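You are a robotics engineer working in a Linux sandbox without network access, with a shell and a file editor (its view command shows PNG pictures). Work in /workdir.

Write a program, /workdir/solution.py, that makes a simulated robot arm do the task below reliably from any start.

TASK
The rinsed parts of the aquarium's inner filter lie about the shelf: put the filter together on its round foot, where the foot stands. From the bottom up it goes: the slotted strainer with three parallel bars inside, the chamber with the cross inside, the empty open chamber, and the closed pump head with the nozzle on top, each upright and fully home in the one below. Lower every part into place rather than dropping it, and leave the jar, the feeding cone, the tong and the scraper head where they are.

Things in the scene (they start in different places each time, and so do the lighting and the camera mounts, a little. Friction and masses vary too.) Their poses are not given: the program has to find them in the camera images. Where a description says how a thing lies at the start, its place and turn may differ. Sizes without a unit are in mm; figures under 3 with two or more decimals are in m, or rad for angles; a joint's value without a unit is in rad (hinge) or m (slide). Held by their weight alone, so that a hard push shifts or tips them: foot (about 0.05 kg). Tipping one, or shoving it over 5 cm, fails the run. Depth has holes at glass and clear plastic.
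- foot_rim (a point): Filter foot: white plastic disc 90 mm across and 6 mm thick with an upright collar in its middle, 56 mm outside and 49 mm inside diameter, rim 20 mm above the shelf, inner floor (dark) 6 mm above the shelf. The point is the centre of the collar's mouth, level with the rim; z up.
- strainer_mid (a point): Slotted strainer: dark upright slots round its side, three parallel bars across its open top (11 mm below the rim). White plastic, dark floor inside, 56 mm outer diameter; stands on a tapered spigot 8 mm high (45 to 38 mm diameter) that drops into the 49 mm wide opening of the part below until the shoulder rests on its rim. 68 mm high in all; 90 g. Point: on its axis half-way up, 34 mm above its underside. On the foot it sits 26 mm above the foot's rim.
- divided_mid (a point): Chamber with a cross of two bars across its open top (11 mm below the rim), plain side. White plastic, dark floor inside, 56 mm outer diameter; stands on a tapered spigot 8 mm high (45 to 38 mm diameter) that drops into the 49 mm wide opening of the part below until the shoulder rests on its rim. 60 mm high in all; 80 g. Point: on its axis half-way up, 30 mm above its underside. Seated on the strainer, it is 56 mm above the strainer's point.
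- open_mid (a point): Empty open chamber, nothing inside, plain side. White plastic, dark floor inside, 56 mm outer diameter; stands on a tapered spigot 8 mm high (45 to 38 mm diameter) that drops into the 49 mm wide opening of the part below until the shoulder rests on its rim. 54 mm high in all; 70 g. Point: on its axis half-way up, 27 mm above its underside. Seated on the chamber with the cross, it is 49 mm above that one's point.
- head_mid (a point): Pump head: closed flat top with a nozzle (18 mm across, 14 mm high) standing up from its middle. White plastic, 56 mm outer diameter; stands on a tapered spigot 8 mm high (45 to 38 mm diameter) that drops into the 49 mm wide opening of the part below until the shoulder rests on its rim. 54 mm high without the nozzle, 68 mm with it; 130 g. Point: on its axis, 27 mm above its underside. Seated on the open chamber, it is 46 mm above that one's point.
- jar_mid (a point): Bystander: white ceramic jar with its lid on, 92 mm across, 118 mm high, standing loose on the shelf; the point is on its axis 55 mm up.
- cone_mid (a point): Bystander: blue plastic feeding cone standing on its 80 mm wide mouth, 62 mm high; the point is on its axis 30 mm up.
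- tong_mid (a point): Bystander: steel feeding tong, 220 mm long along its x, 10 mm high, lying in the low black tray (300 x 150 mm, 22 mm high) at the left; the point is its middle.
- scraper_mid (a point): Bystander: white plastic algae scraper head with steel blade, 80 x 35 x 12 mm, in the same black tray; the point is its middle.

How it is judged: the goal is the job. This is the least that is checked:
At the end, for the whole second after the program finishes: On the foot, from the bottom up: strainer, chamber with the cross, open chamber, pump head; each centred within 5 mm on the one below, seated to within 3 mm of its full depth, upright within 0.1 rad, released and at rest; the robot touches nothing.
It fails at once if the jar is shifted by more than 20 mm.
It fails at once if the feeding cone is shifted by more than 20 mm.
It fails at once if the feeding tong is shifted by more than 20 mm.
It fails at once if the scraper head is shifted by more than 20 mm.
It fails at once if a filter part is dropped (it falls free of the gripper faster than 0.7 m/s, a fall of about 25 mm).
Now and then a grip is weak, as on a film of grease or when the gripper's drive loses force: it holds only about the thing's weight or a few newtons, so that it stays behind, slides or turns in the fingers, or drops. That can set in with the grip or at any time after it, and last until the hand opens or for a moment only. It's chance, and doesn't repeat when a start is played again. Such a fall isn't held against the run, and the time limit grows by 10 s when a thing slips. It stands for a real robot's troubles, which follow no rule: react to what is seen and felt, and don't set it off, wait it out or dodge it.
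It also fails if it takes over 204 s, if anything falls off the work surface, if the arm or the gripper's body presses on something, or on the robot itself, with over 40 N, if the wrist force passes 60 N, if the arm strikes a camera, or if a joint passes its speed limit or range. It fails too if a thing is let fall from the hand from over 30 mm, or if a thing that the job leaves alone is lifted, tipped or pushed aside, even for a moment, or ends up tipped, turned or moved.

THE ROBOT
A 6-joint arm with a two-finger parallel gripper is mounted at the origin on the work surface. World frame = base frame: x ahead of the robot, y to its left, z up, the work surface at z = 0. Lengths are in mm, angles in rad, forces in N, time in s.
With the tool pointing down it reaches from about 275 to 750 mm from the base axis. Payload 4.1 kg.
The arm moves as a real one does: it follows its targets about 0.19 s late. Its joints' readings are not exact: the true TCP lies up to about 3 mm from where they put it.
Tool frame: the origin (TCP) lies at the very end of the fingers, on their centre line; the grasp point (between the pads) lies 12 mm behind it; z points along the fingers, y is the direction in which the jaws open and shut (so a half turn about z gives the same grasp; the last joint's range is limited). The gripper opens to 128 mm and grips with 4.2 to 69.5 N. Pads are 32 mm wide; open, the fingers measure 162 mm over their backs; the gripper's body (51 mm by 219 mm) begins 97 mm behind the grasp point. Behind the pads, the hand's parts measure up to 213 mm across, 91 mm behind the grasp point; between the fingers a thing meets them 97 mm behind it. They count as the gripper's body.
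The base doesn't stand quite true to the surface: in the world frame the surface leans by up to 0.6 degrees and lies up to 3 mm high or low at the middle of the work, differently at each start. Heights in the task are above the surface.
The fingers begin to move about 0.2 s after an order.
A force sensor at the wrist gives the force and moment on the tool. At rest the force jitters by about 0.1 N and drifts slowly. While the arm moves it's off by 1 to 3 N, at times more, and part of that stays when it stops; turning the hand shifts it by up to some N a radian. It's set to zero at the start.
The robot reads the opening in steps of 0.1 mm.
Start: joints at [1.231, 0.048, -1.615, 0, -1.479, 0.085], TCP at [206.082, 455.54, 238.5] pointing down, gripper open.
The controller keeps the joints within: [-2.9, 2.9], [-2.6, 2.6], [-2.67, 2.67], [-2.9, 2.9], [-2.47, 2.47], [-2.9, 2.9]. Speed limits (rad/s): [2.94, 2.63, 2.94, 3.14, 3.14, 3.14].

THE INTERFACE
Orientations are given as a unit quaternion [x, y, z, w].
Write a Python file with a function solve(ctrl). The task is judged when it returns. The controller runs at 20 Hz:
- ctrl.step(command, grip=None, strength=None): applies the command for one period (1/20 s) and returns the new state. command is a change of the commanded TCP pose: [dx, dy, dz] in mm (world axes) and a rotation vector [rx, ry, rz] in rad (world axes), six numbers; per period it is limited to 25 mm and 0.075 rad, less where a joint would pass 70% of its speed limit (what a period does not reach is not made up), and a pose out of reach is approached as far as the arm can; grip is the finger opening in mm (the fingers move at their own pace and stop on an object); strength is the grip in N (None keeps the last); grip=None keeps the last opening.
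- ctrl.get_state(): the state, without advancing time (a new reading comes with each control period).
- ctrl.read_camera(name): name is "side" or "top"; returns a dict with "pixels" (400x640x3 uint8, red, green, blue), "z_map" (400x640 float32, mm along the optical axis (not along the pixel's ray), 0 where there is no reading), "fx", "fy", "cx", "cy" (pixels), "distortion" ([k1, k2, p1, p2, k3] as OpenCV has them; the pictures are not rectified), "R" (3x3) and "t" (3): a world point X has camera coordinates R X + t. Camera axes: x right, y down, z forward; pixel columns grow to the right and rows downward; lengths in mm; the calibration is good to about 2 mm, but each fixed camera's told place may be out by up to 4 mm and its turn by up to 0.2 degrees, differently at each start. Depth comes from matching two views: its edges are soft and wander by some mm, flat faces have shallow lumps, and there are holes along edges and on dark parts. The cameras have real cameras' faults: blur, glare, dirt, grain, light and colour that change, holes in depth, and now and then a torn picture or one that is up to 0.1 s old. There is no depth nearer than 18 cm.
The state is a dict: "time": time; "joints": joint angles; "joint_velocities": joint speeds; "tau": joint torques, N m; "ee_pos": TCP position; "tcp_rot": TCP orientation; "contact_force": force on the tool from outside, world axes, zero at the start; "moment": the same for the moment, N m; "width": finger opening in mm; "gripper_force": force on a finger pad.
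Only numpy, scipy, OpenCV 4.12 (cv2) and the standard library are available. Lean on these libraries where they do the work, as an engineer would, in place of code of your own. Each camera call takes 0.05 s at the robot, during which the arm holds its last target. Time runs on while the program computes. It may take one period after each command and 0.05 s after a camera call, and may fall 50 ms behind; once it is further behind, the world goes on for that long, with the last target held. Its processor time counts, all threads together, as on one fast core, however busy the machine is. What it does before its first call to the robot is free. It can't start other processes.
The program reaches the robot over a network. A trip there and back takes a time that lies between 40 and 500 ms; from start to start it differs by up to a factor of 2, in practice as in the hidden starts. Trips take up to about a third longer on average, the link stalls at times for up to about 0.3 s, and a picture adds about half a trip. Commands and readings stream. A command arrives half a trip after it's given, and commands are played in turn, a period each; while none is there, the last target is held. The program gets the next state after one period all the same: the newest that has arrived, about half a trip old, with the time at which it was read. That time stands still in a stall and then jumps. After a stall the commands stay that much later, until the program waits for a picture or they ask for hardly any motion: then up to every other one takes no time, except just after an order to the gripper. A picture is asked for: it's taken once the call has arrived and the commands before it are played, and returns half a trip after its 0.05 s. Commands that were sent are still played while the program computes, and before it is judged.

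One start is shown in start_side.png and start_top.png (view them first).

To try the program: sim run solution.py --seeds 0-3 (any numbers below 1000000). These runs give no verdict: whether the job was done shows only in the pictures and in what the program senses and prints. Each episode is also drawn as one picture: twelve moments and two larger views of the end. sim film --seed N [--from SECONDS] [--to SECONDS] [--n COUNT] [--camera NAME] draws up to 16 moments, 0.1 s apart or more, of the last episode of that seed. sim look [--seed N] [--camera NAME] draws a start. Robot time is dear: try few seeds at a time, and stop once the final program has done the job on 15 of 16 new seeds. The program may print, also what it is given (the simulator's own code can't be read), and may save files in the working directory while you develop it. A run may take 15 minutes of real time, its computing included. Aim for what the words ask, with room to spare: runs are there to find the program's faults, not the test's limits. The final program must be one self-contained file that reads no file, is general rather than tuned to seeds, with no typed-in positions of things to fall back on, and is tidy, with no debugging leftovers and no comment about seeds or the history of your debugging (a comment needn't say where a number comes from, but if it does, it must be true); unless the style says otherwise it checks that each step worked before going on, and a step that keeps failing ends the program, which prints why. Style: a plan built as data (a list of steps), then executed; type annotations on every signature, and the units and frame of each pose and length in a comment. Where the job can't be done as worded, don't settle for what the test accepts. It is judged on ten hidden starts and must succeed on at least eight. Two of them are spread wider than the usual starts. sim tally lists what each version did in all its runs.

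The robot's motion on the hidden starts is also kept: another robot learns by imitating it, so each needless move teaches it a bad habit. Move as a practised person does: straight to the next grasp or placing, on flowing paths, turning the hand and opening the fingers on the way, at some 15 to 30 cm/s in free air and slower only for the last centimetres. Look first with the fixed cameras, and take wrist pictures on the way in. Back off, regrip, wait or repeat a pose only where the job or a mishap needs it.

View /workdir/start_side.png

View /workdir/start_top.png

```bash
cd /workdir; ls -la; sim --help; sim run --help; sim look --help; sim film --help; nproc; python3 -V; python3 -c "import matplotlib"
```

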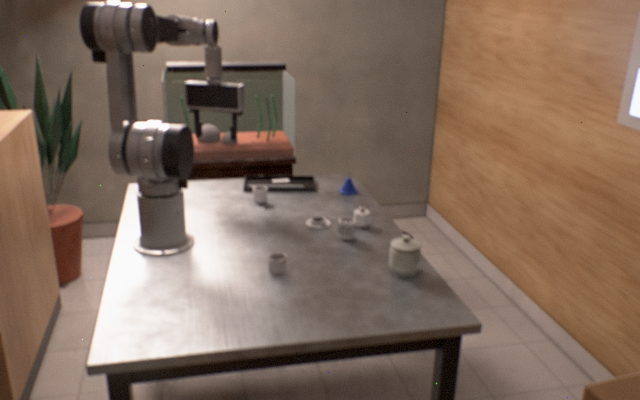

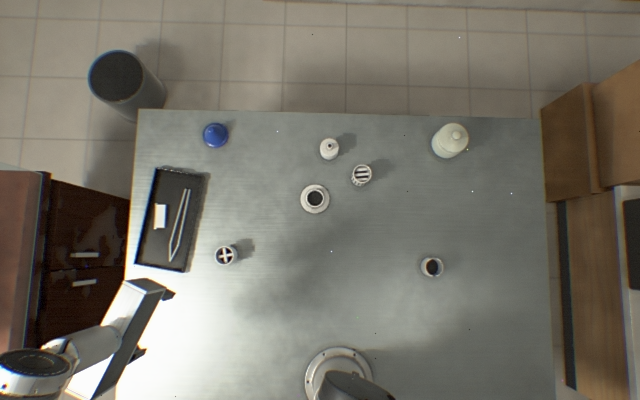

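```text
total 656
drwxr-xr-x  3 agent agent   4096 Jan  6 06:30 .
drwxr-xr-x 23 root  root    4096 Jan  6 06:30 ..
drwxr-xr-x  2 agent agent   4096 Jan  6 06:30 pics
-rw-r--r--  1 agent agent 354850 Jan  1  1970 start_side.png
-rw-r--r--  1 agent agent 301383 Jan  1  1970 start_top.png
usage: sim [-h] {run,look,film,tally} ...

positional arguments:
  {run,look,film,tally}

options:
  -h, --help            show this help message and exit
usage: sim run [-h] [--seeds SEEDS] [--film] program

positional arguments:
  program

options:
  -h, --help     show this help message and exit
  --seeds SEEDS
  --film
usage: sim look [-h] [--seed SEED] [--camera CAMERA]

options:
  -h, --help       show this help message and exit
  --seed SEED
  --camera CAMERA
usage: sim film [-h] [--seed SEED] [--from START] [--to STOP] [--n N]
                [--camera CAMERA]

options:
  -h, --help       show this help message and exit
  --seed SEED
  --from START
  --to STOP
  --n N
  --camera CAMERA
4
Python 3.13.15
Traceback (most recent call last):
  File "<string>", line 1, in <module>
    import matplotlib
ModuleNotFoundError: No module named 'matplotlib'
```

```bash
cd /workdir; mkdir -p dev data; cat > dev/cap.py <<'E'
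import numpy as np, pickle, time, os
def solve(ctrl):
    s=ctrl.get_state(); print(s)
    out={'s':s,'top':[],'side':[]}
    for i in range(4):
        for n in ('top','side'):
            out[n].append(ctrl.read_camera(n)); print(n, ctrl.get_state()['time'])
    k=len(os.listdir('/workdir/data'))
    pickle.dump(out,open('/workdir/data/cap_%d_%d.pkl'%(k,os.getpid()),'wb'))
    for n in ('top','side'):
        print({k:v for k,v in out[n][0].items() if k not in('pixels','z_map')})
E
sim run dev/cap.py --seeds 0-1; ls -la data pics; sim look --seed 2 --camera top; sim tally
```

```text
seed 0: ran (4.68 s)
  peaks (forces smoothed over 0.04 s; joint_speed as a share of its limit): {'wrist_N': 0.04, 'joint_speed': 0.0}
  printed:
    {'time': 0.0, 'joints': array([ 1.23089606e+00,  4.85749675e-02, -1.61450630e+00,  8.43347037e-05,
           -1.47893952e+00,  8.48880752e-02]), 'joint_velocities': array([ 0.00143415, -0.00082611, -0.00256476, -0.00110715, -0.00287338,
           -0.00020616]), 'tau': array([-2.14439021e-02, -3.29941951e+01,  3.20817920e+01, -1.41758046e+00,
           -2.90035536e-03,  3.36309228e-03]), 'ee_pos': array([206.03621397, 455.50416055, 238.30531149]), 'tcp_rot': array([ 8.40278211e-01,  5.42155402e-01, -1.95063768e-04,  9.76680251e-05]), 'contact_force': array([0., 0., 0.]), 'moment': array([-5.68676338e-05, -8.00145776e-04,  4.84016501e-04]), 'gripper_force': 0.0, 'width': 128.48000000000002}
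    top 0.2667
    side 0.7167
    top 1.1333
    side 1.575
    top 1.9667
    side 2.3667
    top 2.7917
    side 3.2417
    {'fx': 391.65, 'fy': 391.16, 'cx': 327.07, 'cy': 201.83, 'distortion': array([-0.05285,  0.06207,  0.00023,  0.00036, -0.02104]), 'R': array([[-0.00588469, -0.99997619, -0.00360428],
           [-0.98560105,  0.00640911, -0.16896594],
           [ 0.16898502,  0.00255807, -0.9856153 ]]), 't': array([  50.19488228,  551.04314365, 1117.29144512])}
    {'fx': 605.5, 'fy': 605.5, 'cx': 315.6, 'cy': 208.2, 'distortion': array([0.0188, 0.    , 0.    , 0.    , 0.    ]), 'R': array([[ 0.97463446, -0.22362739,  0.00885783],
           [-0.07048167, -0.34426358, -0.93622376],
           [ 0.21241471,  0.91185162, -0.35129278]]), 't': array([-526.97279145,  122.09939995, 2007.69687199])}
seed 1: ran (5.3 s)
  peaks (forces smoothed over 0.04 s; joint_speed as a share of its limit): {'wrist_N': 0.06, 'joint_speed': 0.0}
  printed:
    {'time': 0.0, 'joints': array([ 1.23090584e+00,  4.81902629e-02, -1.61560730e+00,  8.19495306e-05,
           -1.47893980e+00,  8.49029340e-02]), 'joint_velocities': array([-0.00053786,  0.00056581, -0.00227533, -0.00041048,  0.00299043,
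            0.00242076]), 'tau': array([-2.75544495e-01, -3.67189380e+01,  3.02690175e+01, -1.44333040e+00,
            3.92618776e-02,  7.81988415e-03]), 'ee_pos': array([205.88008971, 455.07442808, 237.96820524]), 'tcp_rot': array([ 8.40279417e-01,  5.42153273e-01, -4.77837460e-04,  3.17687924e-04]), 'contact_force': array([0., 0., 0.]), 'moment': array([0.00927414, 0.00618241, 0.0034946 ]), 'gripper_force': 0.0, 'width': 128.48000000000002}
    top 0.35
    side 0.775
    top 1.2333
    side 1.7333
    top 2.2917
    side 2.7417
    top 3.3
    side 3.775
    {'fx': 391.65, 'fy': 391.16, 'cx': 327.07, 'cy': 201.83, 'distortion': array([-0.05285,  0.06207,  0.00023,  0.00036, -0.02104]), 'R': array([[-0.01996802, -0.99979804, -0.00227264],
           [-0.98537337,  0.02006459, -0.16922391],
           [ 0.16923533, -0.00113967, -0.98557501]]), 't': array([  70.66508397,  548.87149053, 1139.4032315 ])}
    {'fx': 605.5, 'fy': 605.5, 'cx': 315.6, 'cy': 208.2, 'distortion': array([0.0188, 0.    , 0.    , 0.    , 0.    ]), 'R': array([[ 0.97112959, -0.2362323 , -0.03319061],
           [-0.11663241, -0.34881349, -0.92990646],
           [ 0.20809661,  0.90693079, -0.36629544]]), 't': array([-516.69594074,  145.28629452, 2001.83996772])}
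2 run
data:
total 28016
drwxr-xr-x 2 agent agent     4096 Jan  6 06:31 .
drwxr-xr-x 5 agent agent     4096 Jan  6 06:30 ..
-rw-r--r-- 1 agent agent 14339895 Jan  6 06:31 cap_0_882.pkl
-rw-r--r-- 1 agent agent 14339895 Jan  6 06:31 cap_1_883.pkl

pics:
total 8
drwxr-xr-x 2 agent agent 4096 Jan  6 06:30 .
drwxr-xr-x 5 agent agent 4096 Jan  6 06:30 ..
picture: /workdir/pics/look_1.png
version 1, dev/cap.py: 2 runs, on seeds 0-1; peak wrist force 0 N, highest fall 0 mm, largest shift of a thing to be left alone 0 mm
The program as it stands hasn't run.
```

```bash
cd /workdir; cat > dev/v.py <<'E'
import pickle,glob,numpy as np,cv2
for i,f in enumerate(sorted(glob.glob('data/cap_*'))):
    d=pickle.load(open(f,'rb'))
    rows=[]
    for n in('top','side'):
        c=d[n][0]
        K=np.array([[c['fx'],0,c['cx']],[0,c['fy'],c['cy']],[0,0,1]])
        u,v=np.meshgrid(np.arange(640.),np.arange(400.))
        xy=cv2.undistortPoints(np.stack([u,v],-1).reshape(-1,1,2),K,c['distortion']).reshape(400,640,2)
        z=c['z_map'];P=(np.dstack([xy*z[...,None],z])-c['t'])@c['R']
        h=cv2.applyColorMap(np.clip((P[...,2]+10)*255/100,0,255).astype(np.uint8),cv2.COLORMAP_TURBO);h[z==0]=0
        sl=(slice(110,310),slice(190,490)) if n=='top' else (slice(150,300),slice(220,445))
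        a=cv2.resize(c['pixels'][sl][...,::-1],(1200,800),interpolation=cv2.INTER_CUBIC);b=cv2.resize(h[sl],(1200,800),interpolation=cv2.INTER_NEAREST)
        cv2.imwrite(f'pics/v{i}{n}.png',np.vstack([a,b]))
E
python3 dev/v.py
```

View /workdir/pics/v0top.png

View /workdir/pics/v0side.png

View /workdir/pics/v1top.png

View /workdir/pics/look_1.png

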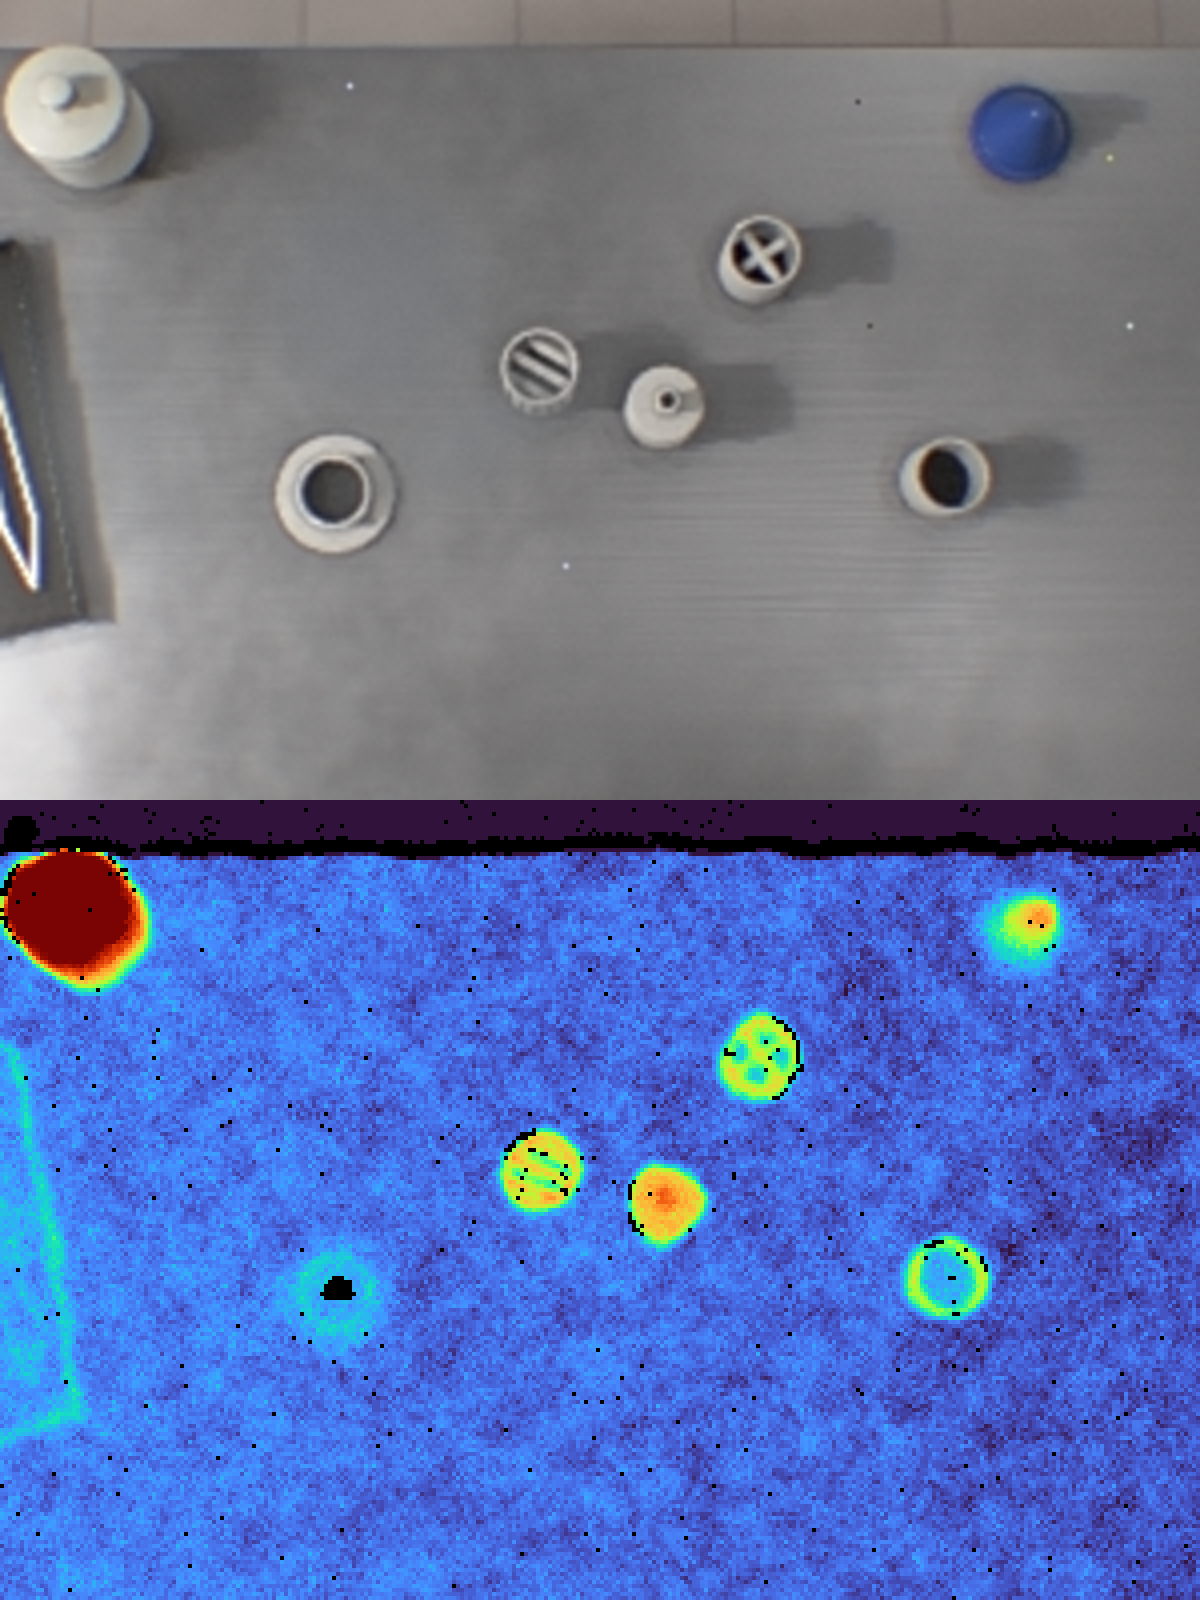

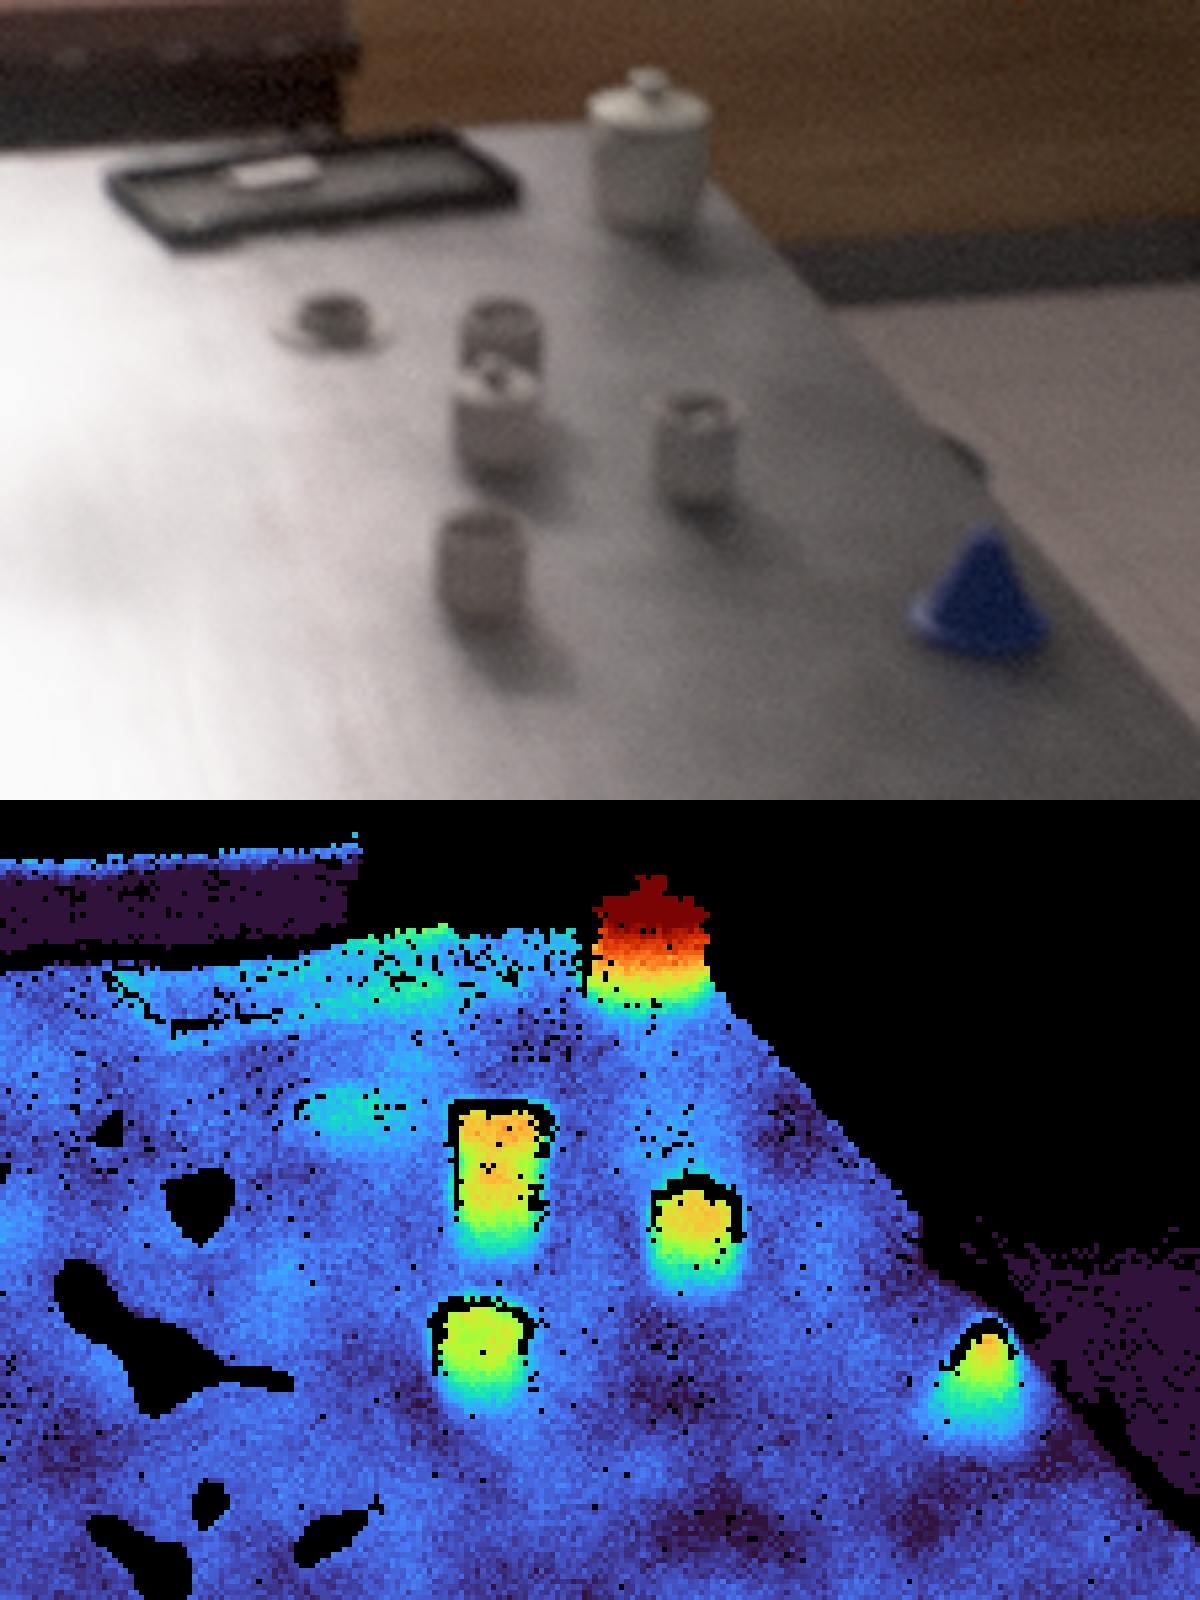

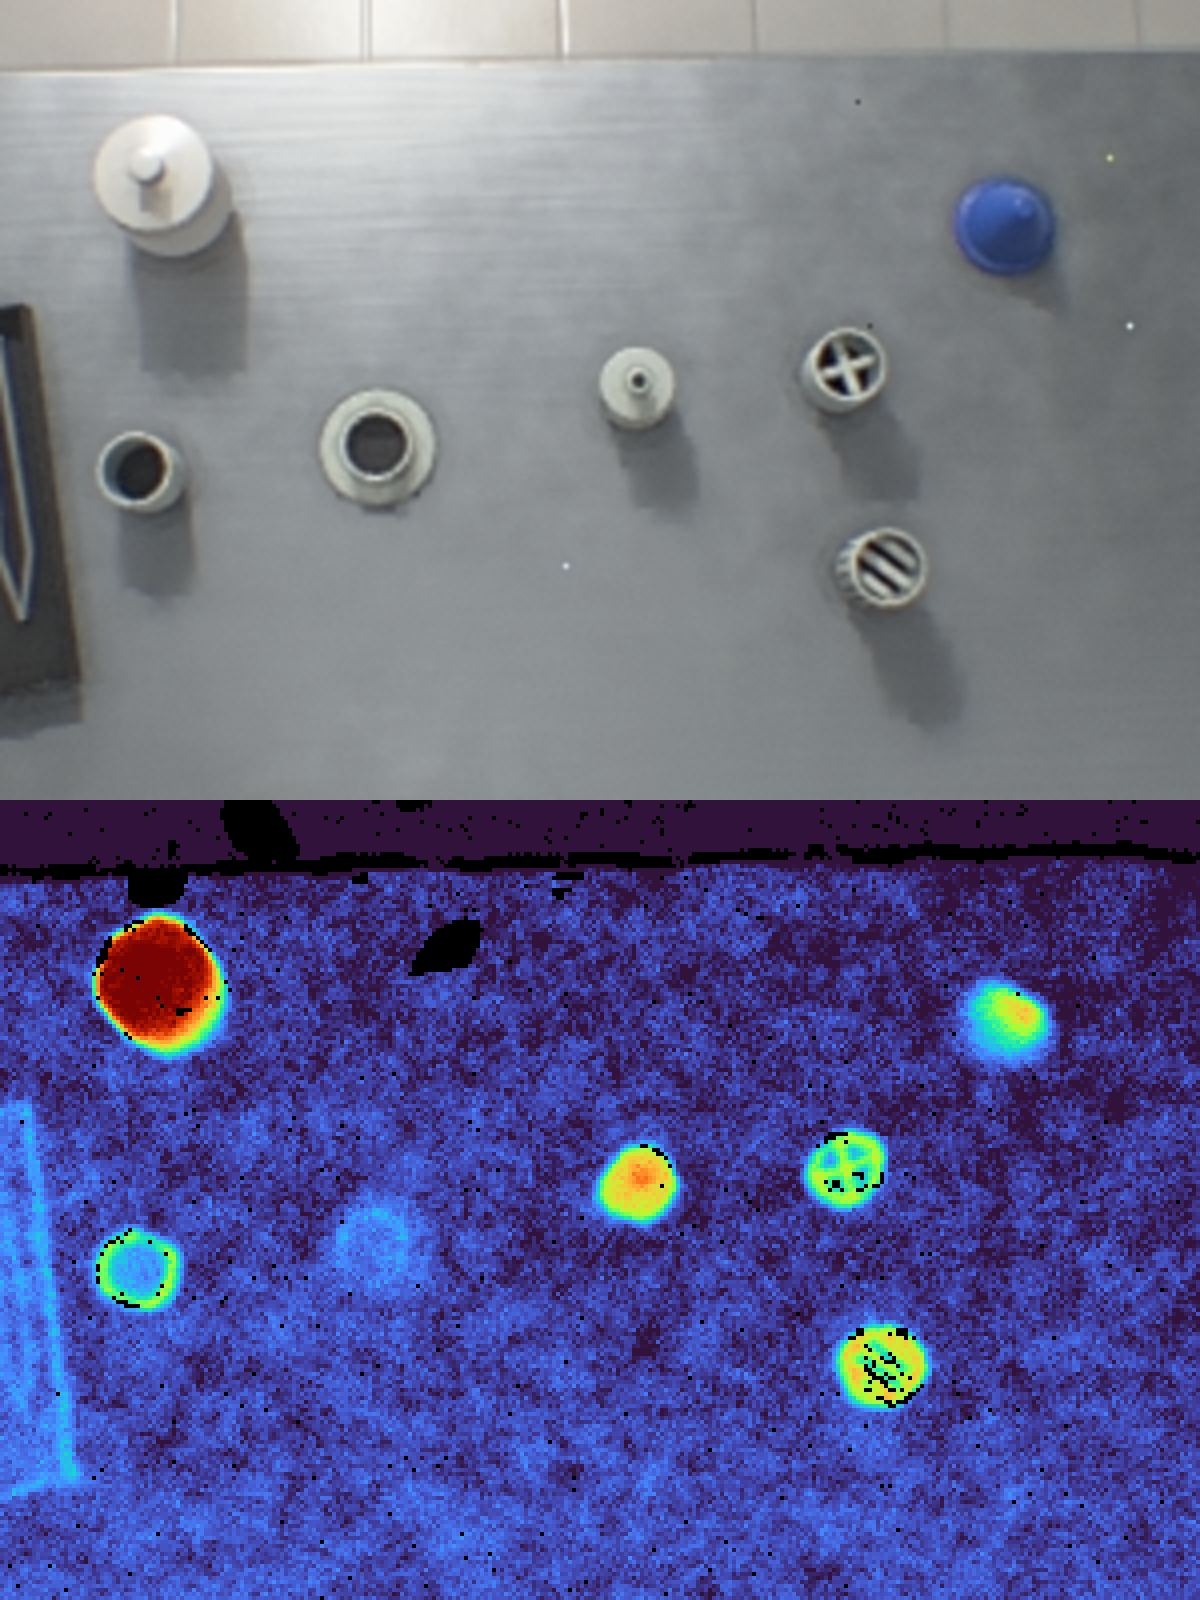

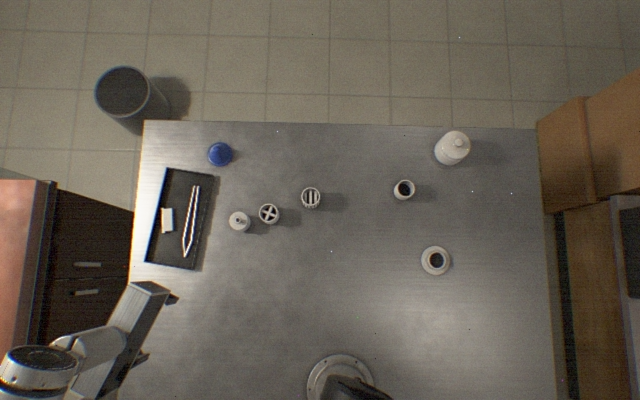

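```bash
cd /workdir; for s in $(seq 3 22); do sim look --seed $s --camera top >/dev/null; done; ls pics; python3 - <<'E'
import cv2,numpy as np
im=[cv2.imread(f'/workdir/pics/look_{i}.png')[80:380,120:560] for i in range(2,22)]
cv2.imwrite('/workdir/pics/m.png',np.vstack([np.hstack(im[i*4:i*4+4]) for i in range(5)]))
E
```

View /workdir/pics/m.png

```text
look_1.png
look_10.png
look_11.png
look_12.png
look_13.png
look_14.png
look_15.png
look_16.png
look_17.png
look_18.png
look_19.png
look_2.png
look_20.png
look_21.png
look_3.png
look_4.png
look_5.png
look_6.png
look_7.png
look_8.png
look_9.png
v0side.png
v0top.png
v1side.png
v1top.png
```

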